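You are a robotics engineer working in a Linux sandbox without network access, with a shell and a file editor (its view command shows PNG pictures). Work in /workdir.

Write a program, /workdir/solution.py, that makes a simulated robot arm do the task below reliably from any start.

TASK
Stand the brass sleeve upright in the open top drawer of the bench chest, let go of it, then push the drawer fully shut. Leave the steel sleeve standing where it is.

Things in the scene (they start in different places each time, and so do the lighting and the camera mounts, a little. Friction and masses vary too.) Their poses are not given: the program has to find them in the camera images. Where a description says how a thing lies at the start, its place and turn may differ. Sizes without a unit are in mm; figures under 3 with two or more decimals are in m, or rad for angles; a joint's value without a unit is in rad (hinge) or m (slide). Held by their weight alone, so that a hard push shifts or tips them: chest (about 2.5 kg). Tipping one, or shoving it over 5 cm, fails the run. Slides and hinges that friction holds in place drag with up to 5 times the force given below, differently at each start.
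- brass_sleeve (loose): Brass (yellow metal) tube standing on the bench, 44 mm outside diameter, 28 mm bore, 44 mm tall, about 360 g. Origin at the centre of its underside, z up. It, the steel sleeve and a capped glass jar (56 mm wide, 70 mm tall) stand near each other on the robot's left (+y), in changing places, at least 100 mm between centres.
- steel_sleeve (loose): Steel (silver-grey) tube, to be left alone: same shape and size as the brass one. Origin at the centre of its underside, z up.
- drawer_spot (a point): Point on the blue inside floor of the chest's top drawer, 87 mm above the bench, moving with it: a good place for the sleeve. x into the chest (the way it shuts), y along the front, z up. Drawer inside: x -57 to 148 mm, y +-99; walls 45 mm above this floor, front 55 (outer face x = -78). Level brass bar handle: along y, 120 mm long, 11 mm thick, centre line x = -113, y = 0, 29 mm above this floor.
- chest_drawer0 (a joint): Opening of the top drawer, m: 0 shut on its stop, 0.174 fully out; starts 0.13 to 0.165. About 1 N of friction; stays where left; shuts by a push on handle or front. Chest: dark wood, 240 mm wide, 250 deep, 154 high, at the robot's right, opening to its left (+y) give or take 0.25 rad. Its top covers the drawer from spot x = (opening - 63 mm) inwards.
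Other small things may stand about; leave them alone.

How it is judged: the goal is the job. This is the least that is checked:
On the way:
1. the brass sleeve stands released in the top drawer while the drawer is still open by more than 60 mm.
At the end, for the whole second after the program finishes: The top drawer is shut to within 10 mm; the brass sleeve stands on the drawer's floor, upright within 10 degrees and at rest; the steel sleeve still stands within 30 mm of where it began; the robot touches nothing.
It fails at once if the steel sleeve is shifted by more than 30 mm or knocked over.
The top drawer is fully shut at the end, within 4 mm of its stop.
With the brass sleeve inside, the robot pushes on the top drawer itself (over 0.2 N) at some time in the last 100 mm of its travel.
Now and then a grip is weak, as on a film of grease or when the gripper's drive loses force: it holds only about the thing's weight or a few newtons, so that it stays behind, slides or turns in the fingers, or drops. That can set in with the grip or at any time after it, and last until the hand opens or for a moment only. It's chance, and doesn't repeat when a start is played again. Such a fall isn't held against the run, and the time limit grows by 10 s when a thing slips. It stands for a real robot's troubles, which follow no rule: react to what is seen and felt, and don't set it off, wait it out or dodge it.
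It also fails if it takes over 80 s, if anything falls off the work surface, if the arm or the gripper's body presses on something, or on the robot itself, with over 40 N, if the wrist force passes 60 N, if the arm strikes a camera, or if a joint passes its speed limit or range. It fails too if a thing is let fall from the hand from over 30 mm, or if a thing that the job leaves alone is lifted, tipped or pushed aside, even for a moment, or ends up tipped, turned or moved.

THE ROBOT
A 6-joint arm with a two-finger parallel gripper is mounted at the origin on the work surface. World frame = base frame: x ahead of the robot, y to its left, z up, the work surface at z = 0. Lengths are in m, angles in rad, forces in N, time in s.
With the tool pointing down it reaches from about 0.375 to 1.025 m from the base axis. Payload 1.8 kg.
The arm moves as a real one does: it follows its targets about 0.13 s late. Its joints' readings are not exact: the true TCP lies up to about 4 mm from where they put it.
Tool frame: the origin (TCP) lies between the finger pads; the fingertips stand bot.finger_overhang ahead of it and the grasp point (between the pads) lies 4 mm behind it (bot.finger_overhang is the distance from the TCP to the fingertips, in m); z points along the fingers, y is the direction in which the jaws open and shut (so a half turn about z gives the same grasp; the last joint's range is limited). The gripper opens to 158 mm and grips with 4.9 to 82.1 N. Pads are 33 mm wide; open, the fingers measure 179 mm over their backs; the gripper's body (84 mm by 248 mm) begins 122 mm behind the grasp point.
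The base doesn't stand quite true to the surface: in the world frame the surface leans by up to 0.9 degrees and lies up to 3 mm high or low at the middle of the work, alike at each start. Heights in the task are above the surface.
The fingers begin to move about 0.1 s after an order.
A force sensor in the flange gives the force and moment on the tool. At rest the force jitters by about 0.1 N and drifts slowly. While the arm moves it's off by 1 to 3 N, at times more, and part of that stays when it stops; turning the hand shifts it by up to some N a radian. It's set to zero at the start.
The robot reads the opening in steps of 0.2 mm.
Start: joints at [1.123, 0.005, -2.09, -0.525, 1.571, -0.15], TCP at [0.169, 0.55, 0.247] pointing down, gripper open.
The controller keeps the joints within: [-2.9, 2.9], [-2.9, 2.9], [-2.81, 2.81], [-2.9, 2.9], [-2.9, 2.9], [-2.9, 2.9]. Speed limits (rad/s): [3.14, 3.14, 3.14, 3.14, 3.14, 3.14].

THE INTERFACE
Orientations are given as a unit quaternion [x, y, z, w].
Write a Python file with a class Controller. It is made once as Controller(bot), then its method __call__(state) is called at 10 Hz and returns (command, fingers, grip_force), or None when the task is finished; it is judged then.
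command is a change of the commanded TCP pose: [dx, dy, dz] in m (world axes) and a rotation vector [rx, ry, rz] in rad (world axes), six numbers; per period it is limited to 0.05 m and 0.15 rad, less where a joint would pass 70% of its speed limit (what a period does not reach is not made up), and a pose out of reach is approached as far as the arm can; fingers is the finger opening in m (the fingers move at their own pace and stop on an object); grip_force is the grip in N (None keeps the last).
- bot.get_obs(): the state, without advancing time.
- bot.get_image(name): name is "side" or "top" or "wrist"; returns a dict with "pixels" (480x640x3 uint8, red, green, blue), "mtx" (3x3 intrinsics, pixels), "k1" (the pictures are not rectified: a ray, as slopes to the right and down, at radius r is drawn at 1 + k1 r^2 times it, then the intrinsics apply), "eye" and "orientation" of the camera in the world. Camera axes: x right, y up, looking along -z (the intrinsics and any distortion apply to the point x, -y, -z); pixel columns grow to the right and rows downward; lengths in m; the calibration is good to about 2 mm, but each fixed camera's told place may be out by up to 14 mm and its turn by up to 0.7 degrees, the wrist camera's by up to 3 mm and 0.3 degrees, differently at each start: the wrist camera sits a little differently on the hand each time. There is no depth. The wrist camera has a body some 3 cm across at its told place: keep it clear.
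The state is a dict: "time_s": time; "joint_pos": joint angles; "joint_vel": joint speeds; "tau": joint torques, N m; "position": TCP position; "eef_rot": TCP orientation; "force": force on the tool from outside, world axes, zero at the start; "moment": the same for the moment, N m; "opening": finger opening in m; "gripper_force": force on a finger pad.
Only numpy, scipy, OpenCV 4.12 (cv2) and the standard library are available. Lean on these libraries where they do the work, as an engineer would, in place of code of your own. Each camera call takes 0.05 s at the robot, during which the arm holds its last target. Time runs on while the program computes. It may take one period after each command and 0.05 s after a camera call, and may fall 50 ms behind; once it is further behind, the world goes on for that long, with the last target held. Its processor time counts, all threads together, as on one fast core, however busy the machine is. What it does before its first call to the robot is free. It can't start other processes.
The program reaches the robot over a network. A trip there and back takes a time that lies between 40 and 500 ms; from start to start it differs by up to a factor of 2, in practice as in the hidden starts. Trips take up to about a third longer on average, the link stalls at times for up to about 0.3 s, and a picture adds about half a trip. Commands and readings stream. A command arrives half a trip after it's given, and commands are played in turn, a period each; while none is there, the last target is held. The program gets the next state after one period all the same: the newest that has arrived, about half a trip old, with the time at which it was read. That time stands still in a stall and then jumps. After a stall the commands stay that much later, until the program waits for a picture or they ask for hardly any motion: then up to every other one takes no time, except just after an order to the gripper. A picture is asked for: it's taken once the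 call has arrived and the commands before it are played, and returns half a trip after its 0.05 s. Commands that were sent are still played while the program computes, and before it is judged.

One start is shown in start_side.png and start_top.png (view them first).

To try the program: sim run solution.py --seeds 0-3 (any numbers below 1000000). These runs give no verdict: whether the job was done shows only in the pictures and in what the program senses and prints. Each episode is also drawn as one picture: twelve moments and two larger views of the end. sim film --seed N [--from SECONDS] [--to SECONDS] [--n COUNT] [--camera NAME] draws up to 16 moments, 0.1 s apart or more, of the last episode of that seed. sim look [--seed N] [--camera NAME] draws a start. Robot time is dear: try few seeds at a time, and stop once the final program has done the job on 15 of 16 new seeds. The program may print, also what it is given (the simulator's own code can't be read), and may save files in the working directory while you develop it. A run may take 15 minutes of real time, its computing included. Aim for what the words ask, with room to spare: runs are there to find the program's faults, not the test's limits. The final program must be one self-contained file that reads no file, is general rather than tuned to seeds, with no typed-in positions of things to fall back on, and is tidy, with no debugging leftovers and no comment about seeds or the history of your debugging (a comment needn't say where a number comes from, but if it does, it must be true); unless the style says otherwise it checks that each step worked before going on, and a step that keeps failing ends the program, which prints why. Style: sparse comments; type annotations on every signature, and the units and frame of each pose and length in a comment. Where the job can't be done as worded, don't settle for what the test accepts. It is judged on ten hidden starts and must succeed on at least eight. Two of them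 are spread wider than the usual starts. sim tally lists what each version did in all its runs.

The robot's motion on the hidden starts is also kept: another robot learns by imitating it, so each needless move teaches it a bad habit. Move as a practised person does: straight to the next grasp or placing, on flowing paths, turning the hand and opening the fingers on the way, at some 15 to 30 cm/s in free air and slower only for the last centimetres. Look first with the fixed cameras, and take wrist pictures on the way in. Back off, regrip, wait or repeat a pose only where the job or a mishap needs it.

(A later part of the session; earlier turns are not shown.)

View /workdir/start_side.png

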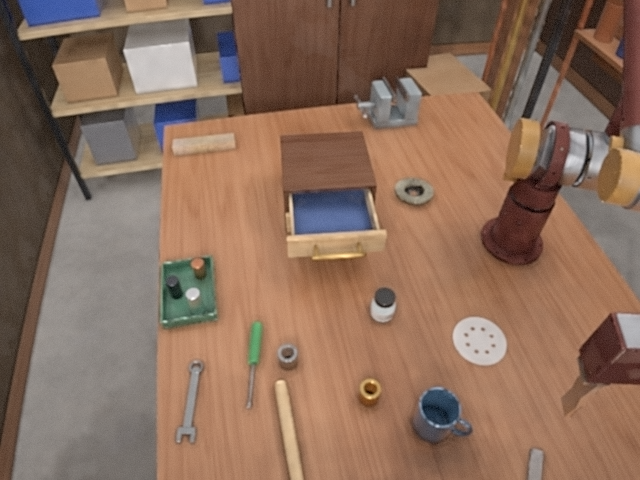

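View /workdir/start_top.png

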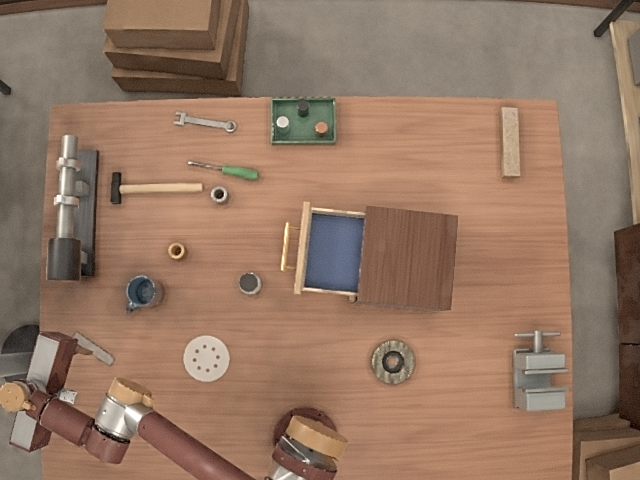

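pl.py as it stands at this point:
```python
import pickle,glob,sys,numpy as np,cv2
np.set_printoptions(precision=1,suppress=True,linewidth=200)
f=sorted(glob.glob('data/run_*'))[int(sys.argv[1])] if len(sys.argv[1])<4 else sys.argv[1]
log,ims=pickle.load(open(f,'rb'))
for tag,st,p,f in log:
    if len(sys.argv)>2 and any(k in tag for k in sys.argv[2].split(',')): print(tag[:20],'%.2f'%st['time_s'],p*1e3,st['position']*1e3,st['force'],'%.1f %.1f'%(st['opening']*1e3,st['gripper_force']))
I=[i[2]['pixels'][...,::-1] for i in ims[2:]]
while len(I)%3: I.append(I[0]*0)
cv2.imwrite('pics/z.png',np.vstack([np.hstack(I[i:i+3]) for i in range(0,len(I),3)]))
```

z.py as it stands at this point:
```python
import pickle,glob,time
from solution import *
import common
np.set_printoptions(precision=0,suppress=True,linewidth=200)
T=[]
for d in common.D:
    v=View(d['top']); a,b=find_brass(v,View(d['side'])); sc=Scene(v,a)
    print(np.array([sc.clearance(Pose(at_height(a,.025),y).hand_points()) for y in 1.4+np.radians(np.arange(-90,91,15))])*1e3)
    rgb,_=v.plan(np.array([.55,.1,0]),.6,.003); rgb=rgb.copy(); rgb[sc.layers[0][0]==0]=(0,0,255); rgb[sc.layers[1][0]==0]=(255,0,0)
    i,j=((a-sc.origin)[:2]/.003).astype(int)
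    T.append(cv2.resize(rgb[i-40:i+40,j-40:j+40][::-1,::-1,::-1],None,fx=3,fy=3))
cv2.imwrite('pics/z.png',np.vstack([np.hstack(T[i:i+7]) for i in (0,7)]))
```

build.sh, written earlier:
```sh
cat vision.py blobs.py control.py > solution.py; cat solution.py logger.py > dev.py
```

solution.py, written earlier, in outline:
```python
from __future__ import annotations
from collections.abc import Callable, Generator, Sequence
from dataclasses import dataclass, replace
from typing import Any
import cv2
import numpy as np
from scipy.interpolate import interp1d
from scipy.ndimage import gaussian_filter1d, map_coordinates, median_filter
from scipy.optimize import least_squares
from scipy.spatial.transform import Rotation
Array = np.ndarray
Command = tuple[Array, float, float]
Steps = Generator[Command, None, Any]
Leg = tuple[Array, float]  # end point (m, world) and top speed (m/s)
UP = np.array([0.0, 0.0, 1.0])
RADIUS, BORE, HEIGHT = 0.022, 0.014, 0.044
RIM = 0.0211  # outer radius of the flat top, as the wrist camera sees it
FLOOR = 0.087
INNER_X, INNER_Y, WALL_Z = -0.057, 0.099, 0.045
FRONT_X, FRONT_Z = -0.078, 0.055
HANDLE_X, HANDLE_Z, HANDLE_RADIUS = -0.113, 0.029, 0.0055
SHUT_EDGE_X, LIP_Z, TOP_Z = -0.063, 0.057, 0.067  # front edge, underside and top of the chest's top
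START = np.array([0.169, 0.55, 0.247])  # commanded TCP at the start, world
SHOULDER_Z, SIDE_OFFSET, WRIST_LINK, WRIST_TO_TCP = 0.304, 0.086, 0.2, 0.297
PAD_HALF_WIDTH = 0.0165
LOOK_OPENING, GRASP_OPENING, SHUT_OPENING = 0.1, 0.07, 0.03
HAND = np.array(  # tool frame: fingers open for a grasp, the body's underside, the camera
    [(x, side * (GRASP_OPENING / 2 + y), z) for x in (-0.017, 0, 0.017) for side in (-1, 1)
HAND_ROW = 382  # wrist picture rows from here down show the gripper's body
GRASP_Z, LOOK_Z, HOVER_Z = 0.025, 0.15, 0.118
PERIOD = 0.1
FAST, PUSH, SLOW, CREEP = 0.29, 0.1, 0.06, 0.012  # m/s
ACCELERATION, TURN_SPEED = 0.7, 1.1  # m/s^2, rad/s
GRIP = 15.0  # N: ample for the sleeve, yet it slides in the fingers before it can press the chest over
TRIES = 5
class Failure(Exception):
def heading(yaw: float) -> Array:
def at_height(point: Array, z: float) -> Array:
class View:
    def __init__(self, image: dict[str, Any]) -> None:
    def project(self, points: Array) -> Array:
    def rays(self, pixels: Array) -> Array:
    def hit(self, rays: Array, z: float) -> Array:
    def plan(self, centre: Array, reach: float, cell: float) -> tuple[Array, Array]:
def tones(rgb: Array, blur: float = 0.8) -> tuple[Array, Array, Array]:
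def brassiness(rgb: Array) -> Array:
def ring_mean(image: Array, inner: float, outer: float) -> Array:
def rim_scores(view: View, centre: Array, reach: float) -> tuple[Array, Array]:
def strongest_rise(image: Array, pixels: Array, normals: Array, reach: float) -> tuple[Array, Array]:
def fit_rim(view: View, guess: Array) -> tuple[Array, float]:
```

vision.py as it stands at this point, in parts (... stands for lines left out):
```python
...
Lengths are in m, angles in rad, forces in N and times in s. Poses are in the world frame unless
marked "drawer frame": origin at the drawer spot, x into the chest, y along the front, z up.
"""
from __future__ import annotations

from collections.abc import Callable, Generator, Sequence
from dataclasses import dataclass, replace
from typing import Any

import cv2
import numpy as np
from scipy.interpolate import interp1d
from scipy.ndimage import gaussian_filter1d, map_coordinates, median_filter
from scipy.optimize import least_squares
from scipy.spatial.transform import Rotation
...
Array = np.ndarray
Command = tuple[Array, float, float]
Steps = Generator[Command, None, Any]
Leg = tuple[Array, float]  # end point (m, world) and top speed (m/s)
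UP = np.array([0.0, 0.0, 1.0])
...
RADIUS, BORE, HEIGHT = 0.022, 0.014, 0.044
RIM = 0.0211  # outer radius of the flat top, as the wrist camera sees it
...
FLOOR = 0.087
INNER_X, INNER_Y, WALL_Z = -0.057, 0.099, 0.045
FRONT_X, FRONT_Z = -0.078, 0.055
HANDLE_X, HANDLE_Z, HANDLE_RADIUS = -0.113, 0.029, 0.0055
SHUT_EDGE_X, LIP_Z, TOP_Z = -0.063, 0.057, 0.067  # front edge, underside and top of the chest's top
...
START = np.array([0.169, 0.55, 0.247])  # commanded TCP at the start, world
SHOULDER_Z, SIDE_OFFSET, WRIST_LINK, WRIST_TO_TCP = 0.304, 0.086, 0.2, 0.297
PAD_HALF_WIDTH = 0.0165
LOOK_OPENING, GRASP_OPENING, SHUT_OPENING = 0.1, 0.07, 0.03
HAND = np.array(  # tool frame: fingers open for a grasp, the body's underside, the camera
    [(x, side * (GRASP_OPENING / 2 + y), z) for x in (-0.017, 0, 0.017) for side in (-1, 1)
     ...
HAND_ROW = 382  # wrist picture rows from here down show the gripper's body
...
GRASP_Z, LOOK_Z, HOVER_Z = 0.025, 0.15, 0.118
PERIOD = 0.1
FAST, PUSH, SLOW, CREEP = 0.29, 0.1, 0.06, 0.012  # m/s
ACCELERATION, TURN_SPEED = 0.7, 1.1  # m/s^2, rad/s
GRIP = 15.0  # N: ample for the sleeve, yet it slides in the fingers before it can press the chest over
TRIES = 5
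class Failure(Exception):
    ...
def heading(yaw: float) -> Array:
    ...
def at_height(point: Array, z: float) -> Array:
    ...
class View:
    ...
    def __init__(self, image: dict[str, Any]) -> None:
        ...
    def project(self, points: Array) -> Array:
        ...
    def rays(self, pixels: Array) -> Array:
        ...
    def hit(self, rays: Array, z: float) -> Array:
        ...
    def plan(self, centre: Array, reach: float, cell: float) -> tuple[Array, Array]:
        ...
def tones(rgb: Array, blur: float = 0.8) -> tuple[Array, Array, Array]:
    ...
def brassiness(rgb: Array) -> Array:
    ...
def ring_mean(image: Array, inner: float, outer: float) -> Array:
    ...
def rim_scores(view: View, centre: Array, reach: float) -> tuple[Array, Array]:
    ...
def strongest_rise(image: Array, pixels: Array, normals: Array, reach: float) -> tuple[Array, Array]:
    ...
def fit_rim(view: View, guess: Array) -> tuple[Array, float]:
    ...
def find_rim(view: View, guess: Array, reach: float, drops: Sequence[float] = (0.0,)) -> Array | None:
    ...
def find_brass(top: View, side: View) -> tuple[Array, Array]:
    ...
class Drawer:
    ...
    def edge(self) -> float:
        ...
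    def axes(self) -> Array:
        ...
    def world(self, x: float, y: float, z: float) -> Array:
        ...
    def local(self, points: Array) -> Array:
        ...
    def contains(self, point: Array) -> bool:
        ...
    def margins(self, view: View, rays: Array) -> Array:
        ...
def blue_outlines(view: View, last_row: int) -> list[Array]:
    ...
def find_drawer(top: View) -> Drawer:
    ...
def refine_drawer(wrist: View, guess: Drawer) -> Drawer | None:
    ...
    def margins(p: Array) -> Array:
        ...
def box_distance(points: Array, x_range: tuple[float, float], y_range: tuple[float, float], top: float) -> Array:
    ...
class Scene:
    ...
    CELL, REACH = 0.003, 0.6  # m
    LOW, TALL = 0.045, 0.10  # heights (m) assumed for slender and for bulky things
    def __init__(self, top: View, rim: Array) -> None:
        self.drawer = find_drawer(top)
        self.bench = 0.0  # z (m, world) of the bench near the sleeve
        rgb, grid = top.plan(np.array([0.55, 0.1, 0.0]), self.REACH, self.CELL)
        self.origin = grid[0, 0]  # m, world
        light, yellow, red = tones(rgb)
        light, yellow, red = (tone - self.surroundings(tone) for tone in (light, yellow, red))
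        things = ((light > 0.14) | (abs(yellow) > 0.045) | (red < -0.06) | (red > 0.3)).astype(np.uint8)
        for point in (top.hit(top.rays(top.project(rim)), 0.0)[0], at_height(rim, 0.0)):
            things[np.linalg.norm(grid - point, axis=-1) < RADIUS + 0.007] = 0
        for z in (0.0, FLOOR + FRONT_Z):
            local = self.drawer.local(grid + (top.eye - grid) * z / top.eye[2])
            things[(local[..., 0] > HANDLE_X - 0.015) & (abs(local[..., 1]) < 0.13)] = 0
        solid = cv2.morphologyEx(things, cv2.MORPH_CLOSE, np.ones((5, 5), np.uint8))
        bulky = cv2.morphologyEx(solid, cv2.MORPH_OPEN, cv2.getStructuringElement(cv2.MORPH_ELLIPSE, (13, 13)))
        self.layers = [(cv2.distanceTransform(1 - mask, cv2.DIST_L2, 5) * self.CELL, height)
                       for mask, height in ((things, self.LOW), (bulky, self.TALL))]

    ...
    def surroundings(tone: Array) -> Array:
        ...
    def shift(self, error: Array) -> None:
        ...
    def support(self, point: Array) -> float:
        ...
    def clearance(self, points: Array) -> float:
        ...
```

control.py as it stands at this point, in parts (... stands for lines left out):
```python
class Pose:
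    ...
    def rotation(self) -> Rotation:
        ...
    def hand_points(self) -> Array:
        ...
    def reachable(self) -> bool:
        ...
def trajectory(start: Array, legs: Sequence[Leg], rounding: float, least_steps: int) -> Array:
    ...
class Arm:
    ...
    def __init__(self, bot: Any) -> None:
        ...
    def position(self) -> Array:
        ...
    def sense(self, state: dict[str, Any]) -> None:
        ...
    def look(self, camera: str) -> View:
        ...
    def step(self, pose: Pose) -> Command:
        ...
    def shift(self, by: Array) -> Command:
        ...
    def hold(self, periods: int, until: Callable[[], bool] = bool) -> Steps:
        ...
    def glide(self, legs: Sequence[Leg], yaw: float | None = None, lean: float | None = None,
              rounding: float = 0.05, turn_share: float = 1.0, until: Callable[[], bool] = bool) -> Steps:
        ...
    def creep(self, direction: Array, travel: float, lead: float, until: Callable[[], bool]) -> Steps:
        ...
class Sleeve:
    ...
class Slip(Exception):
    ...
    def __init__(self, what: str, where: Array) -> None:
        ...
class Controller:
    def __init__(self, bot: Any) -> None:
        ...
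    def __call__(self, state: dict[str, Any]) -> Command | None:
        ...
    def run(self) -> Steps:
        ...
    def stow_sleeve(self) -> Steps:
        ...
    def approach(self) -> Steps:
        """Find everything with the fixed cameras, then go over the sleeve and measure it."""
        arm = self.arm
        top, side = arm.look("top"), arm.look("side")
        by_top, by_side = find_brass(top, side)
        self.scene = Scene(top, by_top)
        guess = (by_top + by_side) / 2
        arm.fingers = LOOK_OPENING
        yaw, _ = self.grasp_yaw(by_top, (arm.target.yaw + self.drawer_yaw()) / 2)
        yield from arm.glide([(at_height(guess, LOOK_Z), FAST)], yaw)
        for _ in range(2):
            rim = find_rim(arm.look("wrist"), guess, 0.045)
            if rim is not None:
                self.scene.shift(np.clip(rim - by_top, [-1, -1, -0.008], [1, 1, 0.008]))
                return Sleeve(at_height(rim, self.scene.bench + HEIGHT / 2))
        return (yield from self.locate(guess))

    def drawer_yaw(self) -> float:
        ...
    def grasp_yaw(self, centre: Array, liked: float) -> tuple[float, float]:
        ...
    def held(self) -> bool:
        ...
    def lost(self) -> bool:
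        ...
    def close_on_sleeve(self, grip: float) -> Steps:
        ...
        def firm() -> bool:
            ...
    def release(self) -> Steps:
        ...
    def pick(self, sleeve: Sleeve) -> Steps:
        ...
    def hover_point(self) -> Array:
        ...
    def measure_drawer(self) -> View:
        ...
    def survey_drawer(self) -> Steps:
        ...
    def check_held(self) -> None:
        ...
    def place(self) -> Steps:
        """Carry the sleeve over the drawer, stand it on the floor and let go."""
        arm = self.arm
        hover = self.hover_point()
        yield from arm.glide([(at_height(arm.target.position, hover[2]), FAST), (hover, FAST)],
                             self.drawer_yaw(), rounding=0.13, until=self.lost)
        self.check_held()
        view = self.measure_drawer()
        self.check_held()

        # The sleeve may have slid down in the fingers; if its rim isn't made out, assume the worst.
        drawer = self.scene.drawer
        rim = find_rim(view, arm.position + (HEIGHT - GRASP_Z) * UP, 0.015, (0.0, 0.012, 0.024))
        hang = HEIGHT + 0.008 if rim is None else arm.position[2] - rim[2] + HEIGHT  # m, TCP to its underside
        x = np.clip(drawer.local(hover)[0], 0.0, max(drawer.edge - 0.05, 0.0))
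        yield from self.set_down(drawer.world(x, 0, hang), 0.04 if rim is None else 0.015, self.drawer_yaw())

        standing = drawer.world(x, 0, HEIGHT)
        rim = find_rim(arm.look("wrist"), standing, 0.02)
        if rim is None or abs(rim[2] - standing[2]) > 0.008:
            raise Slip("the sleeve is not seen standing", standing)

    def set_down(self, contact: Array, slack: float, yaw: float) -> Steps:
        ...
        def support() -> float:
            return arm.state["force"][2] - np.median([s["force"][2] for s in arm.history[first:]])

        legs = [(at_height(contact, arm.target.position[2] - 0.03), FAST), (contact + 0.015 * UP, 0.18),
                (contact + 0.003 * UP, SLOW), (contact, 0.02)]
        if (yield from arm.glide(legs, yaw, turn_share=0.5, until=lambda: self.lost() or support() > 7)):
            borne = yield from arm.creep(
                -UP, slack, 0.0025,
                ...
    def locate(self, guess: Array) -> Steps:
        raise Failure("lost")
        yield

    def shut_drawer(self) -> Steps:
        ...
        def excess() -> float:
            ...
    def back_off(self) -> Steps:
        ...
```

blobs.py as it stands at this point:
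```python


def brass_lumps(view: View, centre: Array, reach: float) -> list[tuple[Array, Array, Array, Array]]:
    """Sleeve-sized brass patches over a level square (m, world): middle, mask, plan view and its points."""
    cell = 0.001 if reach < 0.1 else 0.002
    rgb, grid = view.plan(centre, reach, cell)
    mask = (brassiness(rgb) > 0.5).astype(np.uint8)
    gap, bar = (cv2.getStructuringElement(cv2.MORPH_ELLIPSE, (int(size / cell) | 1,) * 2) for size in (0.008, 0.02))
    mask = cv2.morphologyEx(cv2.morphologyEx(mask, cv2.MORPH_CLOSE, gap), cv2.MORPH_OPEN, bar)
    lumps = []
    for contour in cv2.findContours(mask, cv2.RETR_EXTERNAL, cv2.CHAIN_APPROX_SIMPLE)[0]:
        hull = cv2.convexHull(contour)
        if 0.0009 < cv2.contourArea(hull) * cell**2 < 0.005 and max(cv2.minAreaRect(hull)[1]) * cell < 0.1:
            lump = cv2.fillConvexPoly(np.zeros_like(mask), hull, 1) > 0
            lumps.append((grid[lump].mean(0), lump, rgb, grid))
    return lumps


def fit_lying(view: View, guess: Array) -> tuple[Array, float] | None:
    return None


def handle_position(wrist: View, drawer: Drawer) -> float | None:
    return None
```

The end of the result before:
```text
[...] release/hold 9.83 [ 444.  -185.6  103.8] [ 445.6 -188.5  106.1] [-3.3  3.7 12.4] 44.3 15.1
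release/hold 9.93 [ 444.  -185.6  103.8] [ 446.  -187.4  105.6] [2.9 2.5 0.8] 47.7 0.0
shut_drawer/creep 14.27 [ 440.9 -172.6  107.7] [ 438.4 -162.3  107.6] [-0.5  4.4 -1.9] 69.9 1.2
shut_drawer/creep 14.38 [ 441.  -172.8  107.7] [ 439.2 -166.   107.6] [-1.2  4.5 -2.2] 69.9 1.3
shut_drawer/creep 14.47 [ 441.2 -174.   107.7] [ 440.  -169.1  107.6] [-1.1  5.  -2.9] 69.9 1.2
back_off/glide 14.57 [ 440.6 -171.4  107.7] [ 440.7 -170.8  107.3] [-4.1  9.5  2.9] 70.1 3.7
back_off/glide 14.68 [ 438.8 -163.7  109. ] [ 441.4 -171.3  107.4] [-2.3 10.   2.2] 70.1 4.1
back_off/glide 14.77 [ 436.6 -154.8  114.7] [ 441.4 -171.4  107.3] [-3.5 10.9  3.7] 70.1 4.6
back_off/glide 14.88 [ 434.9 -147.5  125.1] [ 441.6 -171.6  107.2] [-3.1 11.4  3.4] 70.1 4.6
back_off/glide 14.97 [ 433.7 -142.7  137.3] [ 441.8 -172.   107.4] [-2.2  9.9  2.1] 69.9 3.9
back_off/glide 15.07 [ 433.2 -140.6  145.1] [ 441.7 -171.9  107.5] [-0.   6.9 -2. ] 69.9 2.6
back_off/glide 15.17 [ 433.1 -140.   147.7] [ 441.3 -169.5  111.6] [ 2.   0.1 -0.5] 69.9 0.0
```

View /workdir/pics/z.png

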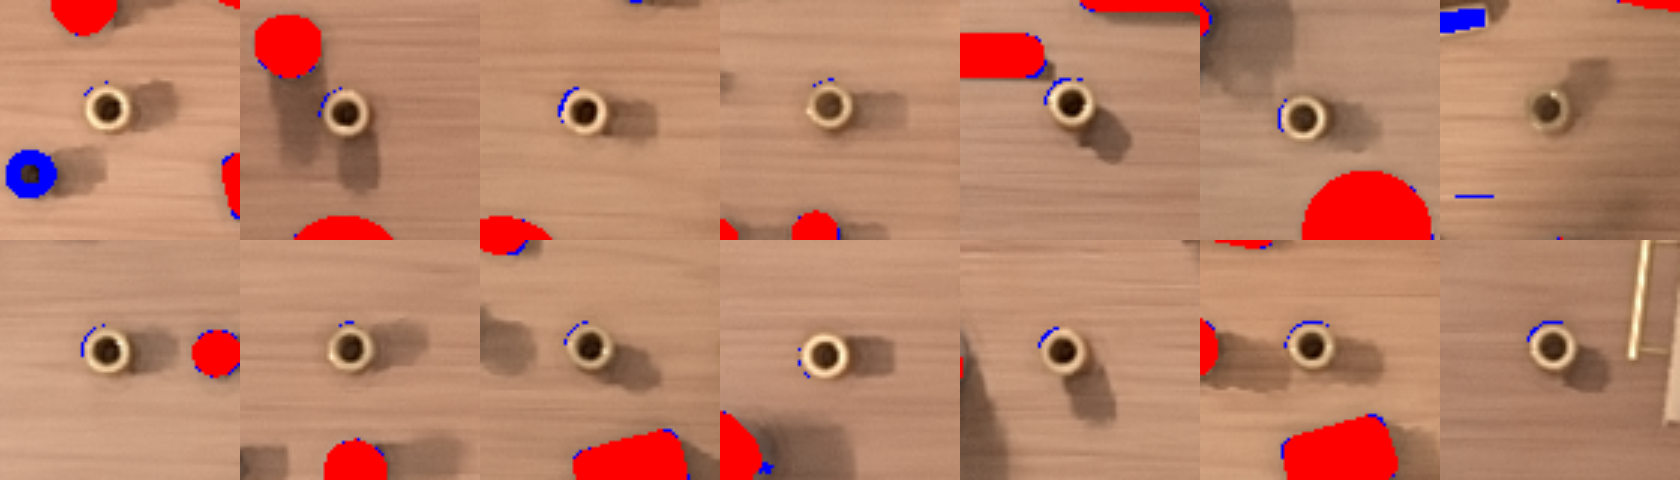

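```bash
cd /workdir; python3 - <<'E'
s=open('vision.py').read()
s=s.replace("< RADIUS + 0.007] = 0","< RADIUS + 0.013] = 0")
open('vision.py','w').write(s)
s=open('control.py').read()
s=s.replace("[-1, -1, -0.008], [1, 1, 0.008]","[-1, -1, -0.011], [1, 1, 0.008]")
s=s.replace("-UP, slack, 0.0025,","-UP, slack, 0.002,")
s=s.replace("drawer.world(x, 0, hang), 0.04","drawer.world(x, 0, hang + 0.0015), 0.04")
s=s.replace('''        raise Failure("lost")
        yield
''','''        """Find the sleeve with the wrist camera, starting near a guess (m, world)."""
        arm = self.arm
        arm.fingers = LOOK_OPENING
        fixed_cameras = ["side", "top"]
        for _ in range(8):
            over = at_height(guess, self.scene.bench + FLOOR + HOVER_Z)
            over[:2] *= np.clip(np.hypot(*over[:2]), 0.38, 0.95) / np.hypot(*over[:2])
            yield from self.travel(Pose(over, self.drawer_yaw()))
            view = arm.look("wrist")
            sleeve = self.recognise(view, over)
            if sleeve is not None:
                guess = sleeve.centre
                if np.linalg.norm((guess - over)[:2]) > 0.05:
                    continue
                again = self.recognise(arm.look("wrist"), guess) if sleeve.axis is not None else sleeve
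                if again is not None and np.linalg.norm(again.centre - sleeve.centre) < 0.002:
                    return again
                continue
            lumps = self.lumps(view, over, 0.25)
            while not lumps and fixed_cameras:
                lumps = self.lumps(arm.look(fixed_cameras.pop(0)), over, 0.5)
            if not lumps:
                break
            guess = lumps[0]
        raise Failure("the sleeve is not seen at rest anywhere")

    def lumps(self, view: View, near: Array, reach: float) -> list[Array]:
        """Centres (m, world) of what may be the sleeve within reach (m) of a point, nearest first."""
        found = []
        for middle in brass_lumps(view, at_height(near, self.scene.bench + RADIUS), reach):
            raised = view.hit(view.rays(view.project(middle)), self.scene.drawer.spot[2] + RADIUS)[0]
            found.append(raised if self.scene.drawer.contains(raised) else middle)
        return sorted(found, key=lambda point: np.linalg.norm((point - near)[:2]))

    def recognise(self, wrist: View, near: Array) -> Sleeve | None:
        """The sleeve, standing or lying, in a wrist picture taken over a point (m, world)."""
        for centre in self.lumps(wrist, near, 0.16):
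            rim = find_rim(wrist, centre + HEIGHT / 2 * UP, 0.02)
            if rim is not None:
                return Sleeve(at_height(rim, centre[2]))
            lying = fit_lying(wrist, centre)
            if lying is not None:
                return Sleeve(*lying)
        return None

    def travel(self, goal: Pose) -> Steps:
        """Rise to the goal's height if it is higher, and go to it."""
        arm = self.arm
        start = arm.target.position
        if goal.position[2] > start[2] + 0.02:
            risen = at_height(start, goal.position[2])
            if abs(goal.yaw - arm.target.yaw) + abs(goal.lean - arm.target.lean) < 0.1:
                yield from arm.glide([(risen, FAST), (goal.position, FAST)], goal.yaw, goal.lean)
                return
            yield from arm.glide([(risen, FAST)])
        yield from arm.glide([(goal.position, FAST)], goal.yaw, goal.lean)

    def best_pose(self, centres: Sequence[Array], turns: Sequence[tuple[float, float]]) -> tuple[Array, Pose]:
        """Of sleeve centres (m, world) and (yaw, lean) pairs (rad), the roomiest leaning grasp near at hand."""
        now, options = self.arm.target, []
        for centre, (yaw, lean) in product(centres, turns):
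            pose = Pose(centre, yaw, lean)
            pose = replace(pose, position=centre - pose.rotation.apply([0, 0, 0.003]))
            room = self.scene.clearance(pose.hand_points())
            effort = 0.002 * abs(yaw - now.yaw) + 0.03 * np.linalg.norm(centre - centres[0])
            options.append((min(room, 0.02) - effort, room, centre, pose))
        for _, room, centre, pose in sorted(options, key=lambda option: -option[0]):
            over = at_height(centre, self.scene.bench + FLOOR + HOVER_Z)
            swing = np.linspace([now.yaw, now.lean], [pose.yaw, pose.lean], 6)
            if room > 0.003 and pose.reachable() and all(Pose(over, *turn).reachable() for turn in swing):
                return centre, pose
        raise Failure("there is no room to stand the lying sleeve up")

    def stand_up(self, sleeve: Sleeve) -> Steps:
        """Grip the lying sleeve with the hand leaning, swing it a quarter turn and set it down; returns where."""
        arm, drawer = self.arm, self.scene.drawer
        over_z = self.scene.bench + FLOOR + HOVER_Z
        turns = list(product(sleeve.axis + np.pi * np.arange(-2, 3), np.radians([45, -45])))
        _, grasp = self.best_pose([sleeve.centre], turns)
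        arm.fingers = GRASP_OPENING
        yield from self.travel(replace(grasp, position=at_height(grasp.position, over_z)))
        yield from arm.glide([(grasp.position + 0.03 * UP, FAST), (grasp.position, SLOW)])
        yield from self.close_on_sleeve(2 * GRIP)

        if drawer.contains(sleeve.centre):
            centres = [drawer.world(drawer.edge - back, 0, HEIGHT / 2) for back in (0.05, 0.04, 0.06)]
        else:
            around = [sleeve.centre + 0.04 * heading(a) for a in np.arange(6) * np.pi / 3]
            centres = [c for c in [sleeve.centre] + around if c is sleeve.centre or self.scene.clearance(c[None]) > 0.035]
        lean = grasp.lean - np.copysign(np.pi / 2, grasp.lean)
        centre, goal = self.best_pose(centres, [(grasp.yaw + turn, lean) for turn in np.radians(np.arange(-180, 181, 20))])
        yield from self.travel(replace(goal, position=at_height(goal.position, over_z)))
        self.check_held()
        yield from self.set_down(goal.position + 0.005 * UP, 0.015, goal.yaw)
        return centre
''')
open('control.py','w').write(s)
s=open('vision.py').read()
s=s.replace("from typing","from itertools import product\nfrom typing")
open('vision.py','w').write(s)
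E
cat > blobs.py <<'E'


def brass_patches(rgb: Array, cell: float) -> list[Array]:
    """Masks of the sleeve-sized brass patches in a plan view with cells of a size (m)."""
    mask = (brassiness(rgb) > 0.5).astype(np.uint8)
    gap, bar = (cv2.getStructuringElement(cv2.MORPH_ELLIPSE, (int(size / cell) | 1,) * 2) for size in (0.008, 0.022))
    outlines = cv2.findContours(cv2.morphologyEx(mask, cv2.MORPH_CLOSE, gap), cv2.RETR_EXTERNAL, cv2.CHAIN_APPROX_SIMPLE)
    for outline in outlines[0]:
        if cv2.contourArea(outline) * cell**2 < 0.005:
            cv2.drawContours(mask, [outline], 0, 1, cv2.FILLED)
    patches = []
    for outline in cv2.findContours(cv2.morphologyEx(mask, cv2.MORPH_OPEN, bar), cv2.RETR_EXTERNAL, cv2.CHAIN_APPROX_SIMPLE)[0]:
        hull = cv2.convexHull(outline)
        if 0.0009 < cv2.contourArea(hull) * cell**2 < 0.005 and max(cv2.minAreaRect(hull)[1]) * cell < 0.1:
            patches.append(cv2.fillConvexPoly(np.zeros_like(mask), hull, 1) > 0)
    return patches


def brass_lumps(view: View, centre: Array, reach: float) -> list[Array]:
    """Middles (m, world) of the sleeve-sized brass patches over the level square centre +- reach (m, world)."""
    rgb, grid = view.plan(centre, reach, 0.002)
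    return [grid[patch].mean(0) for patch in brass_patches(rgb, 0.002)]


def fit_lying(view: View, guess: Array) -> tuple[Array, float] | None:
    """Centre (m, world) and axis heading (rad) of a sleeve lying near a guess (m, world), by its outline and sheen."""
    cell = 0.001
    rgb, grid = view.plan(guess, 0.06, cell)
    patches = brass_patches(rgb, cell)
    if not patches:
        return None
    patch = max(patches, key=np.sum)
    middle = grid[patch].mean(0)
    gradient = np.array(np.gradient(tones(rgb)[0]))[:, np.linalg.norm(grid - middle, axis=-1) < 0.014]
    angles = np.linspace(0, 2 * np.pi, 24, endpoint=False)[:, None]
    fits = []
    for axis in np.radians(np.arange(0, 180, 3)):
        end = RADIUS * (np.cos(angles) * heading(axis + np.pi / 2) + np.sin(angles) * UP)
        rims = middle + np.vstack([end + HEIGHT / 2 * heading(axis), end - HEIGHT / 2 * heading(axis)])
        cells = (view.hit(view.rays(view.project(rims)), guess[2]) - grid[0, 0])[:, 1::-1] / cell
        model = cv2.fillConvexPoly(np.zeros(patch.shape, np.uint8), cv2.convexHull(np.int32(cells * 16)), 1, shift=4) > 0
        offset = middle - grid[model].mean(0)
        model = np.roll(model, np.round(offset[:2] / cell).astype(int), (0, 1))
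        overlap = np.sum(model & patch) / np.sum(model | patch)
        streaked = 1 - np.sum((heading(axis)[:2] @ gradient) ** 2) / np.sum(gradient**2)
        fits.append((overlap + 0.3 * streaked, overlap, middle + offset, float(axis)))
    _, overlap, centre, axis = max(fits, key=lambda fit: fit[0])
    return (centre, axis) if overlap > 0.7 else None


def drawer_gap(wrist: View, drawer: Drawer) -> float | None:
    return None
E
sed -i 's/handle_position/drawer_gap/' control.py
cat > lay.py <<'E'

_Logged=Controller
class Controller(_Logged):
    laid=False
    def pick(s,sleeve):
        if s.laid:
            yield from super().pick(sleeve); return
        s.laid=True; arm=s.arm
        rng=np.random.default_rng(int(abs(sleeve.centre[0])*1e6))
        c,g=s.best_pose([sleeve.centre],[(y,-np.pi/4) for y in np.radians(np.arange(-30,150,20))])
        arm.fingers=GRASP_OPENING
        yield from s.travel(replace(g,position=at_height(g.position,.16)))
        yield from arm.glide([(g.position+.03*UP,FAST),(g.position,SLOW)])
        yield from s.close_on_sleeve(30)
        d=s.scene.drawer
        if INTO: c=d.world(d.edge-.06,rng.uniform(-.02,.02),.022)
        ys=np.radians(np.arange(0,250,10)); ys=ys[rng.random(len(ys))<(1 if INTO else .3)]
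        c,g=s.best_pose([c],[(y,np.pi/4) for y in ys])
        yield from s.travel(replace(g,position=at_height(g.position,.2)))
        yield from s.set_down(g.position+.005*UP,.02,g.yaw)
        print('LAID',c,g.yaw%np.pi)
        raise Slip('test',c+np.array([.02,-.03,0]))
    def recognise(s,v,near):
        r=super().recognise(v,near); print('  recognise',near,r); return r
E
sh build.sh; (cat dev.py lay.py; echo INTO=False) > laydev.py; sim run laydev.py --seeds 2,7; python3 pl.py -1
```

View /workdir/pics/z.png

```text
seed 2: ran (48.77 s, 0.15 s of it while the program computed)
  peaks (forces smoothed over 0.04 s; joint_speed as a share of its limit): {'wrist_N': 52.16, 'joint_speed': 0.49}
  printed:
    contact err mm -7.0, slack 0.020, peak 12.6, hang -57.9 -0.004720457703213568 Drawer(spot=array([ 0.62610624, -0.15695493,  0.08227954]), yaw=np.float64(-1.7828658672295346), opening=np.float64(0.15110705183873516))
    LAID [0.38631933 0.17532218 0.01727954] 1.5707963267948966
    At 13.5 s test; looking for it again.
      recognise [0.40631933 0.14532218 0.20027954] Sleeve(centre=array([0.38174241, 0.17150463, 0.01727954]), axis=1.5707963267948966)
      recognise [0.38174241 0.17150463 0.01727954] Sleeve(centre=array([0.38167308, 0.17094024, 0.01727954]), axis=1.5184364492350666)
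    contact err mm 6.4, slack 0.015, peak 55.3, hang -57.9 -0.004720457703213568 Drawer(spot=array([ 0.62610624, -0.15695493,  0.08227954]), yaw=np.float64(-1.7828658672295346), opening=np.float64(0.15110705183873516))
      recognise [0.38167308 0.17094024 0.20027954] Sleeve(centre=array([0.38919019, 0.17131425, 0.01727954]), axis=None)
    contact err mm -29.3, slack 0.040, peak 8.7, hang 53.5 -0.004720457703213568 Drawer(spot=array([ 0.62048998, -0.15885116,  0.07738563]), yaw=np.float64(-1.7690890337445866), opening=np.float64(0.1518193605838006))
    felt True -0.00044438734471585056 2.3657066273441316
    None
    Done: the brass sleeve stands in the shut drawer.
    data/run_1799214052249.pkl
seed 7: ran (48.49 s, 0.16 s of it while the program computed)
  peaks (forces smoothed over 0.04 s; joint_speed as a share of its limit): {'wrist_N': 13.06, 'joint_speed': 0.42}
  printed:
    contact err mm -3.6, slack 0.020, peak 10.8, hang -57.9 -0.0034714659468616724 Drawer(spot=array([ 0.54117742, -0.1477411 ,  0.08352853]), yaw=np.float64(-1.7051906021372802), opening=np.float64(0.13951825883744895))
    LAID [0.46745432 0.20406645 0.01852853] 1.7453292519943295
    At 13.3 s test; looking for it again.
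      recognise [0.48745432 0.17406645 0.20152853] Sleeve(centre=array([0.46523543, 0.19682611, 0.01852853]), axis=1.6755160819145565)
      recognise [0.46523543 0.19682611 0.01852853] Sleeve(centre=array([0.465002  , 0.19683063, 0.01852853]), axis=1.7802358370342162)
    contact err mm -3.2, slack 0.015, peak 10.2, hang -57.9 -0.0034714659468616724 Drawer(spot=array([ 0.54117742, -0.1477411 ,  0.08352853]), yaw=np.float64(-1.7051906021372802), opening=np.float64(0.13951825883744895))
      recognise [0.465002   0.19683063 0.20152853] Sleeve(centre=array([0.46603488, 0.19800804, 0.01852853]), axis=None)
    contact err mm 1.0, slack 0.015, peak 7.6, hang 24.4 -0.0034714659468616724 Drawer(spot=array([ 0.53421797, -0.15138811,  0.07961096]), yaw=np.float64(-1.6959900219640678), opening=np.float64(0.14092676043748728))
    felt True -0.001159238745197834 2.6132225026273908
    None
    Done: the brass sleeve stands in the shut drawer.
    data/run_1799214037724.pkl
seed 2 drawn, picture: /workdir/pics/film_20_2.png
seed 7 drawn, picture: /workdir/pics/film_20_7.png
2 run
```

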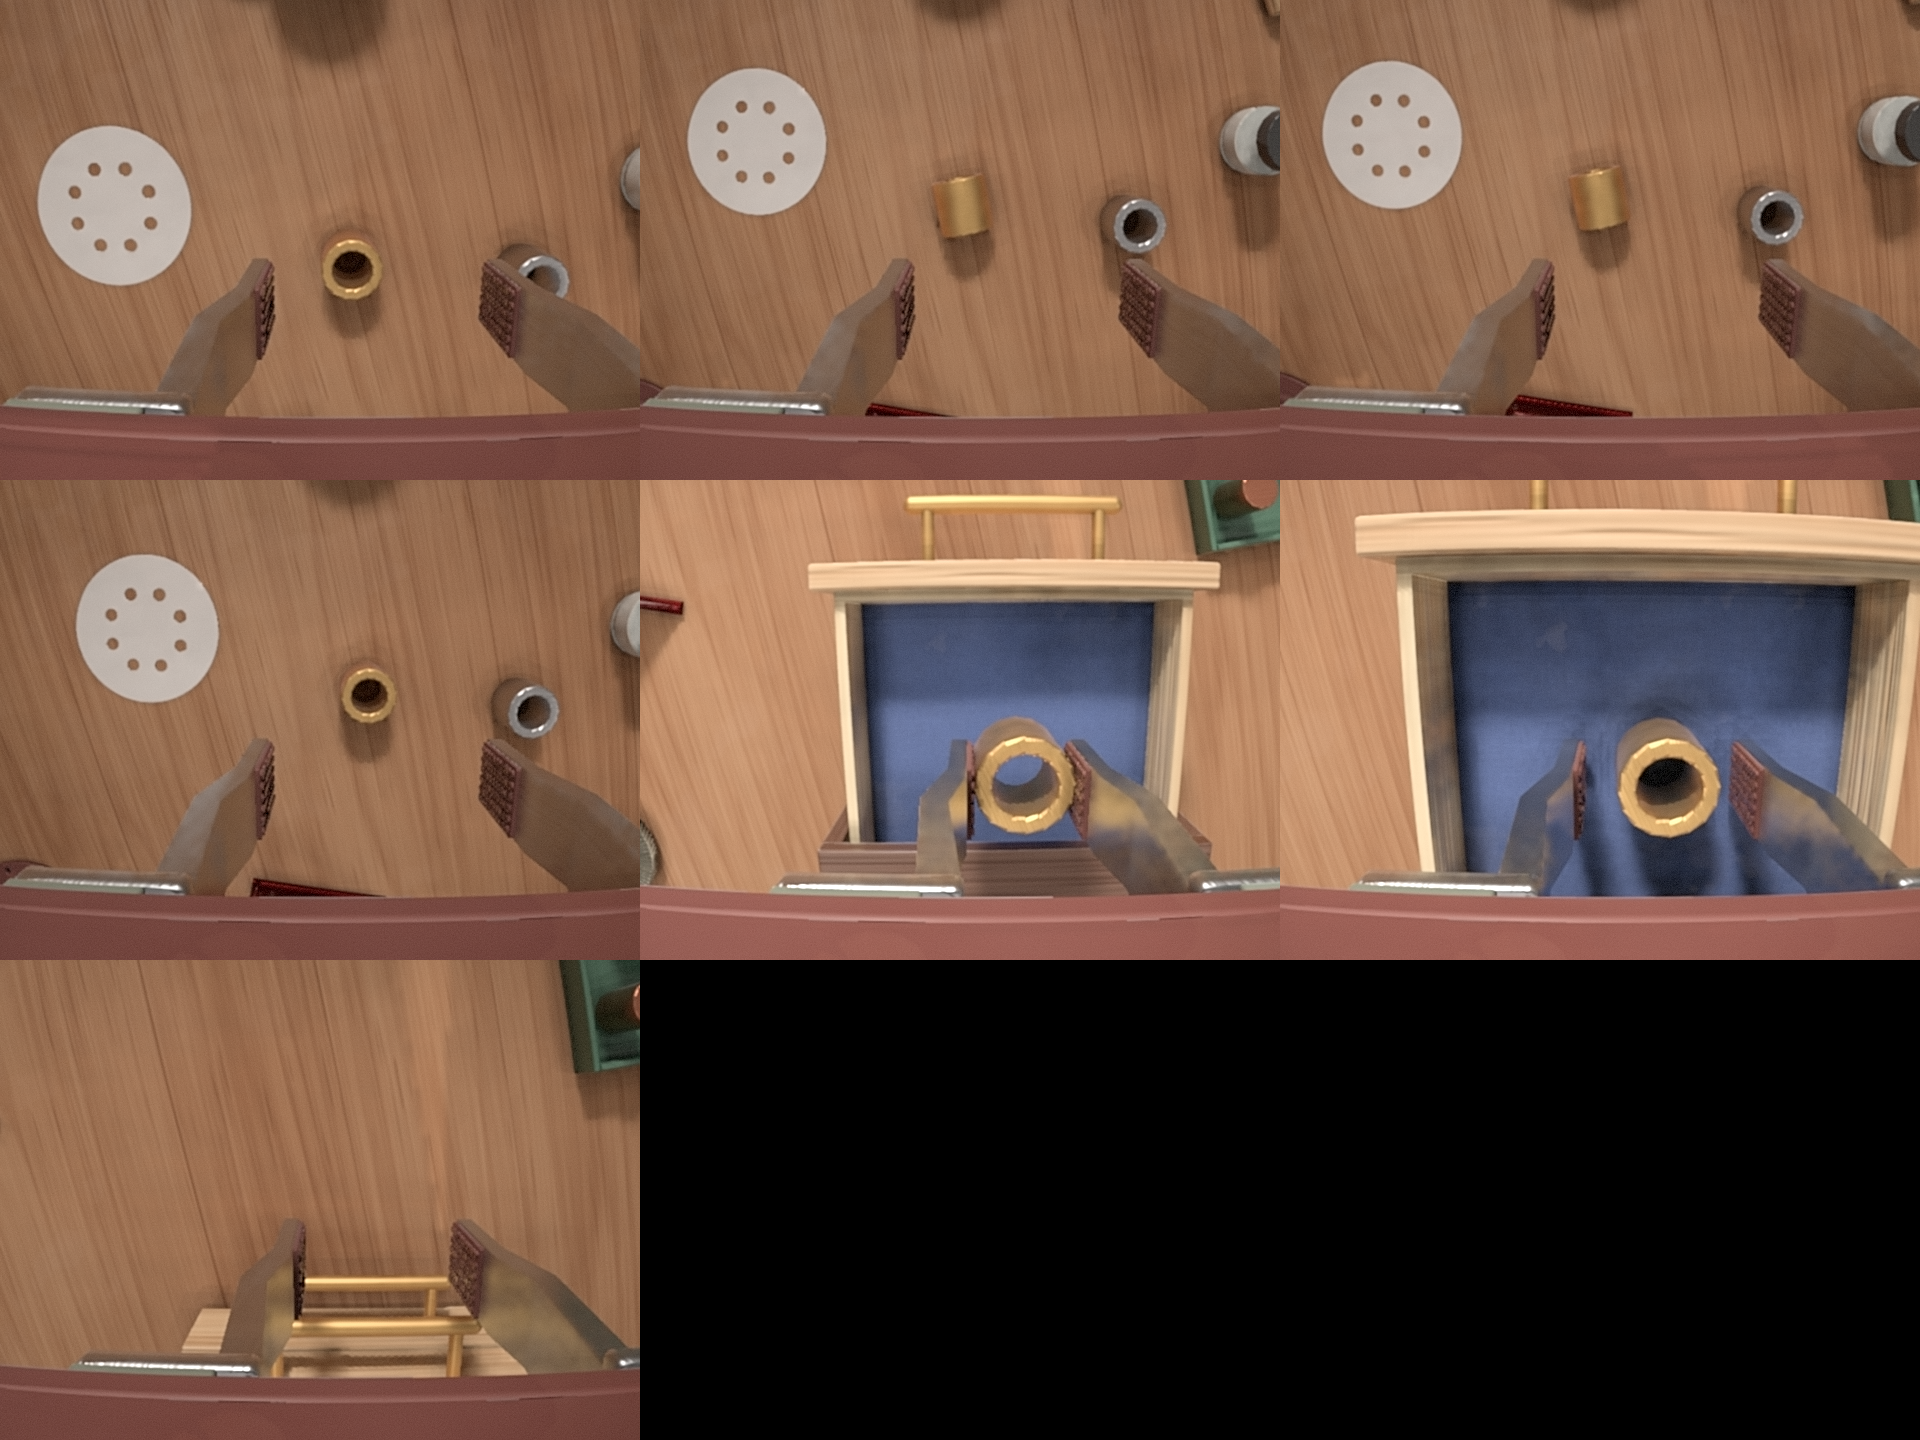

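```bash
cd /workdir; python3 pl.py -1 set_down,hold,stand_up | sed -n '30,125p'; cat > z.py <<'E'
import pickle,glob,time
from solution import *
log,ims=pickle.load(open('data/run_1799214052249.pkl','rb'))
v=View(ims[6][2]); p=ims[6][3]['position']; print(p,v.eye)
for drop in (0,.012,.024):
    s,g=rim_scores(v,p+(.019-drop)*UP,.037); j=np.unravel_index(s.argmax(),s.shape); print(s.max(),g[j],fit_rim(v,g[j]))
E
python3 z.py; sim film --seed 2 --from 16 --to 31 --n 16
```

```text
set_down/creep 11.91 [386.3 173.2  20.9] [386.4 172.7  22.9] [ 0.6 -0.3 -4.5] 42.7 30.0
set_down/creep 12.01 [386.3 173.2  19.8] [386.1 172.8  21.8] [ 0.5 -0.7 -4.4] 42.7 30.0
set_down/creep 12.11 [386.3 173.2  19.3] [385.9 172.8  21.3] [ 0.5 -0.5 -5. ] 42.7 30.0
set_down/creep 12.21 [386.3 173.2  19.3] [386.  172.8  21.3] [ 0.7 -0.7 -4.9] 42.7 30.0
set_down/creep 12.31 [386.3 173.2  19.1] [386.3 172.9  21.1] [ 0.9 -0.5 -4.6] 42.7 30.0
set_down/creep 12.41 [386.3 173.2  18.1] [386.1 172.9  20.1] [ 0.4 -0.3 -4.6] 42.7 30.0
set_down/creep 12.51 [386.3 173.2  17.1] [385.8 173.   19.1] [ 0.5 -0.8 -4.8] 42.7 30.0
set_down/creep 12.61 [386.3 173.2  16.8] [385.8 173.   18.8] [ 0.3 -0.9 -5.1] 42.7 30.0
set_down/creep 12.71 [386.3 173.2  16.7] [385.9 173.   18.7] [ 0.5 -0.8 -4.4] 42.7 30.0
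set_down/creep 12.81 [386.3 173.2  16.3] [386.  173.   18.3] [ 0.3 -0.6 -4.3] 42.7 30.0
set_down/creep 12.91 [386.3 173.2  15.6] [386.1 173.2  17.6] [-0.2 -0.7 -2.6] 42.7 30.0
release/hold 13.01 [386.3 173.2  15.6] [386.6 173.6  17.5] [-0.8 -1.4  1.2] 42.7 30.0
release/hold 13.11 [386.3 173.2  15.6] [386.8 173.7  17.5] [-0.8 -1.9  2.8] 42.7 30.0
release/hold 13.21 [386.3 173.2  15.6] [387.  173.8  17.4] [-1.3 -2.1  4.2] 42.7 30.0
release/hold 13.31 [386.3 173.2  15.6] [387.3 174.1  17.4] [-2.3 -2.7  8. ] 42.7 30.1
release/hold 13.41 [386.3 173.2  15.6] [388.4 174.   17.3] [ 3.8 -0.4  1.5] 50.8 1.3
stand_up/glide 17.68 [381.6 168.8 197.2] [388.4 162.1 199.5] [-0.4 -0.9 -0.9] 69.9 0.0
stand_up/glide 17.78 [381.6 168.8 187.8] [385.4 164.4 199.8] [-0.9 -1.1 -1.7] 69.9 0.0
stand_up/glide 17.88 [381.6 168.8 172.3] [383.5 166.2 200.4] [ 1.1 -1.5 -0.2] 69.9 0.0
stand_up/glide 17.98 [381.6 168.8 150.5] [379.2 167.7 197.3] [-1. -1. -2.] 69.9 0.0
stand_up/glide 18.08 [381.6 168.8 123.6] [380.1 168.5 198.1] [ 0.6 -0.6  0.2] 69.9 0.0
stand_up/glide 18.18 [381.6 168.8  97.7] [380.9 168.8 195.8] [ 0.2 -0.2 -0. ] 69.9 0.0
stand_up/glide 18.28 [381.6 168.8  77.8] [383.6 168.1 188.3] [1.2 0.2 1.6] 69.9 0.0
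stand_up/glide 18.37 [381.6 168.8  64.1] [383.7 168.  175.4] [-0.1 -0.3  1.3] 69.9 0.0
stand_up/glide 18.47 [381.6 168.8  56.4] [384.5 167.8 154.7] [0.6 0.8 1.2] 69.9 0.0
stand_up/glide 18.58 [381.6 168.8  50.8] [385.  167.5 124.6] [ 0.2  1.2 -0.6] 69.9 0.0
stand_up/glide 18.68 [381.6 168.8  45.1] [384.4 167.4  98.9] [ 0.9 -0.3 -1.2] 69.9 0.0
stand_up/glide 18.78 [381.6 168.8  39.4] [384.  167.3  78.4] [ 0.8 -0.2 -1.4] 69.9 0.0
stand_up/glide 18.88 [381.6 168.8  33.8] [383.8 167.3  64.2] [ 0.1 -1.2 -2.9] 69.9 0.0
stand_up/glide 18.97 [381.6 168.8  28.1] [384.3 167.3  57. ] [ 0.1  0.2 -1.5] 69.9 0.0
stand_up/glide 18.97 [381.6 168.8  22.5] [384.3 167.3  57. ] [ 0.1  0.2 -1.5] 69.9 0.0
stand_up/glide 19.18 [381.6 168.8  19.4] [385.5 167.   44.1] [ 0.2 -0.1 -0.8] 69.9 0.0
close_on_sleeve/hold 19.28 [381.6 168.8  19.4] [384.7 166.9  39.2] [ 0.4 -1.  -1.5] 69.9 0.0
close_on_sleeve/hold 19.38 [381.6 168.8  19.4] [384.3 167.9  38. ] [ 0.9 -0.2 -0.1] 69.9 0.0
close_on_sleeve/hold 19.48 [381.6 168.8  19.4] [383.4 167.9  33.2] [ 0.2 -0.1 -0.9] 69.9 0.0
close_on_sleeve/hold 19.58 [381.6 168.8  19.4] [382.6 167.9  27.3] [-0.5 -0.4 -0.7] 69.9 0.0
close_on_sleeve/hold 19.68 [381.6 168.8  19.4] [381.9 168.   21.8] [-0.1 -1.  -1.4] 69.9 0.0
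close_on_sleeve/hold 19.78 [381.6 168.8  19.4] [381.7 168.1  19. ] [ 0.3 -0.9 -1. ] 67.9 0.0
close_on_sleeve/hold 19.88 [381.6 168.8  19.4] [382.  168.2  18.8] [-4.8 -0.4  7.1] 47.0 5.4
set_down/glide 23.27 [382.5 172.9 196.9] [379.  173.9 196.6] [ 0.2  0.3 -4.5] 44.3 29.7
set_down/glide 23.38 [382.5 172.9 187. ] [379.1 174.  196.3] [ 0.5  0.7 -4.1] 44.3 29.7
set_down/glide 23.48 [382.5 172.9 170.5] [379.1 174.1 196.1] [ 0.4 -0.1 -4.3] 44.3 29.7
set_down/glide 23.57 [382.5 172.9 152.8] [379.2 174.1 195.9] [ 0.6  0.4 -4.2] 44.3 29.7
set_down/glide 23.68 [382.5 172.9 135.3] [379.3 173.8 195.9] [ 0.4  0.7 -4.8] 44.3 29.7
set_down/glide 23.78 [382.5 172.9 117.8] [380.8 172.8 196.7] [ 0.  -0.1 -3.4] 44.3 29.7
set_down/glide 23.88 [382.5 172.9 100.2] [381.1 172.7 195.1] [-0.1 -0.7 -2.6] 44.3 29.7
set_down/glide 23.98 [382.5 172.9  82.7] [383.9 174.  186.7] [ 0.5  0.2 -2.1] 44.3 29.7
set_down/glide 24.08 [382.5 172.9  65.9] [383.2 174.1 170.7] [ 0.  -0.2 -3.8] 44.3 29.7
set_down/glide 24.18 [382.5 172.9  54.7] [382.3 173.6 154.4] [ 0.5  0.4 -4.1] 44.3 29.7
set_down/glide 24.24 [382.5 172.9  48.6] [382.6 173.8 142.8] [ 0.  -0.1 -3.7] 44.3 29.7
set_down/glide 24.38 [382.5 172.9  42.7] [382.9 174.  117.9] [-0.3 -0.  -4.1] 44.3 29.7
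set_down/glide 24.48 [382.5 172.9  36.9] [383.  174.1 100.4] [-0.1 -0.  -3.4] 44.3 29.7
set_down/glide 24.58 [382.5 172.9  31.1] [383.2 174.2  82.9] [ 0.2 -0.5 -4.4] 44.3 29.7
set_down/glide 24.68 [382.5 172.9  27.4] [382.7 173.9  66.9] [ 0.3 -0.1 -6. ] 44.3 29.7
set_down/glide 24.78 [382.5 172.9  25.5] [382.3 173.8  55.4] [ 0.1  0.3 -5.3] 44.3 29.7
set_down/glide 24.88 [382.5 172.9  24.4] [383.1 173.5  48.6] [ 0.4  0.4 -3.9] 44.3 29.7
set_down/creep 24.98 [382.5 172.9  24.4] [383.4 173.4  42.7] [ 0.3  0.3 -4. ] 44.3 29.7
set_down/creep 25.08 [382.5 172.9  24.4] [382.9 173.   36.7] [ 0.1  0.1 -4.6] 44.3 29.7
set_down/set_down 25.18 [382.5 172.9  30.7] [382.8 172.4  31.7] [-4.8  1.4 10.7] 44.3 29.8
release/hold 25.27 [382.5 172.9  30.7] [385.9 171.8  31.2] [-6.1  1.1 26.2] 44.3 29.9
release/hold 25.38 [382.5 172.9  30.7] [386.8 171.7  30.8] [-11.7   2.1  46.1] 44.3 30.3
release/hold 25.48 [382.5 172.9  30.7] [387.4 171.6  30.8] [-13.    2.1  51.4] 44.3 30.4
release/hold 25.58 [382.5 172.9  30.7] [387.4 171.6  30.8] [-12.3   1.8  49.9] 44.3 30.4
release/hold 25.68 [382.5 172.9  30.7] [387.2 173.   30. ] [4.8 1.6 3. ] 46.3 0.6
close_on_sleeve/hold 29.92 [389.2 171.3  20.3] [390.8 171.2  37.4] [-0.5 -0.9 -1. ] 69.9 0.0
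close_on_sleeve/hold 30.00 [389.2 171.3  20.3] [390.2 171.2  32.5] [-0.3 -0.8  0.2] 69.9 0.0
close_on_sleeve/hold 30.12 [389.2 171.3  20.3] [389.7 171.1  25.8] [ 0.4 -0.5 -0.2] 69.9 0.0
close_on_sleeve/hold 30.22 [389.2 171.3  20.3] [389.  171.   21.2] [-0.2  0.5 -0.6] 69.9 0.0
close_on_sleeve/hold 30.32 [389.2 171.3  20.3] [388.8 171.   19.7] [-0.  -0.2 -0.3] 61.7 0.0
set_down/glide 32.82 [ 618.7 -189.2  197.3] [ 587.2 -144.7  195.2] [-0.6  0.4 -4.1] 43.6 15.0
set_down/glide 33.33 [ 617.4 -189.   188.3] [ 617.6 -188.3  198.6] [-0.2 -0.2 -4.6] 43.6 15.0
set_down/glide 33.42 [ 615.5 -188.6  173.5] [ 618.1 -188.6  199.1] [-0.2 -0.1 -4.8] 43.6 15.0
set_down/glide 33.52 [ 614.6 -188.4  158.3] [ 618.5 -188.9  199.5] [-0.2 -0.2 -4.2] 43.6 15.0
set_down/glide 33.62 [ 614.6 -188.4  148.9] [ 618.3 -188.9  198.2] [-0.4 -0.1 -3.7] 43.6 15.0
set_down/glide 33.73 [ 614.6 -188.4  143.3] [ 619.8 -190.   194.4] [ 0.4 -0.9 -2.6] 43.6 15.0
set_down/glide 33.82 [ 614.6 -188.4  137.7] [ 618.9 -190.1  183.9] [ 0.3 -0.3 -2.8] 43.6 15.0
set_down/glide 33.92 [ 614.6 -188.4  134.2] [ 615.1 -188.8  166.4] [-1.  -0.8 -5.9] 43.6 15.0
set_down/glide 34.02 [ 614.6 -188.4  132.4] [ 613.7 -188.5  152.4] [ 0.  -0.3 -5.8] 43.6 15.0
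set_down/glide 34.12 [ 614.6 -188.4  130.9] [ 614.3 -188.8  146. ] [-0.1 -0.1 -4.3] 43.6 15.0
set_down/creep 34.23 [ 614.6 -188.4  130.9] [ 615.2 -189.1  140.7] [ 0.5 -0.1 -4. ] 43.6 15.0
set_down/creep 34.33 [ 614.6 -188.4  130.9] [ 614.5 -188.8  135.8] [ 0.2 -0.1 -4.3] 43.6 15.0
set_down/creep 34.42 [ 614.6 -188.4  130.9] [ 614.3 -188.7  133. ] [-0.1 -0.  -4.2] 43.6 15.0
set_down/creep 34.47 [ 614.6 -188.4  130.4] [ 614.5 -188.8  132.4] [ 0.4 -0.2 -4.5] 43.6 15.0
set_down/creep 34.62 [ 614.6 -188.4  129.2] [ 614.4 -188.7  130.8] [-0.3  0.  -4.7] 43.6 15.0
set_down/creep 34.72 [ 614.6 -188.4  128.7] [ 614.4 -188.7  130.7] [-0.2 -0.2 -4.6] 43.6 15.0
set_down/creep 34.83 [ 614.6 -188.4  128.7] [ 614.5 -188.8  130.8] [ 0.1 -0.2 -4.5] 43.6 15.0
set_down/creep 34.92 [ 614.6 -188.4  128.7] [ 614.5 -188.8  130.7] [-0.4 -0.4 -4.4] 43.6 15.0
set_down/creep 35.02 [ 614.6 -188.4  128.2] [ 614.7 -188.9  130.2] [-0.4 -0.3 -4.2] 43.6 15.0
set_down/creep 35.12 [ 614.6 -188.4  127. ] [ 614.  -188.5  128.5] [-0.2 -0.  -5.3] 43.6 15.0
set_down/creep 35.23 [ 614.6 -188.4  125.9] [ 613.9 -188.5  127.9] [ 0.  -0.  -4.5] 43.6 15.0
set_down/creep 35.33 [ 614.6 -188.4  125.9] [ 614.3 -188.7  128.1] [ 0.3 -0.1 -4.4] 43.6 15.0
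set_down/creep 35.42 [ 614.6 -188.4  125.9] [ 614.2 -188.7  128.1] [-0.2 -0.2 -4.6] 43.6 15.0
set_down/creep 35.52 [ 614.6 -188.4  125.9] [ 614.7 -188.8  127.9] [ 0.1  0.1 -4.1] 43.6 15.0
set_down/creep 35.62 [ 614.6 -188.4  124.7] [ 614.4 -188.8  126.5] [ 0.3 -0.  -4.4] 43.6 15.0
set_down/creep 35.72 [ 614.6 -188.4  123.5] [ 613.9 -188.5  125.1] [ 0.5 -0.2 -5. ] 43.6 15.0
set_down/creep 35.81 [ 614.6 -188.4  123.1] [ 614.  -188.7  125.1] [ 0.7 -0.3 -4.2] 43.6 15.0
[ 0.61683728 -0.18792262  0.19803857] [ 0.60519966 -0.10758096  0.41390361]
0.776701 [ 0.61383728 -0.18092262  0.21703857] (array([ 0.61269103, -0.1802916 ,  0.21800435]), 1.0)
0.856423 [ 0.61383728 -0.18492262  0.20503857] (array([ 0.61269123, -0.18029242,  0.21800327]), 1.0)
0.8650754 [ 0.61383728 -0.18892262  0.19303857] (array([ 0.61269066, -0.18029318,  0.21800863]), 1.0)
picture: /workdir/pics/part_0_2.png
```

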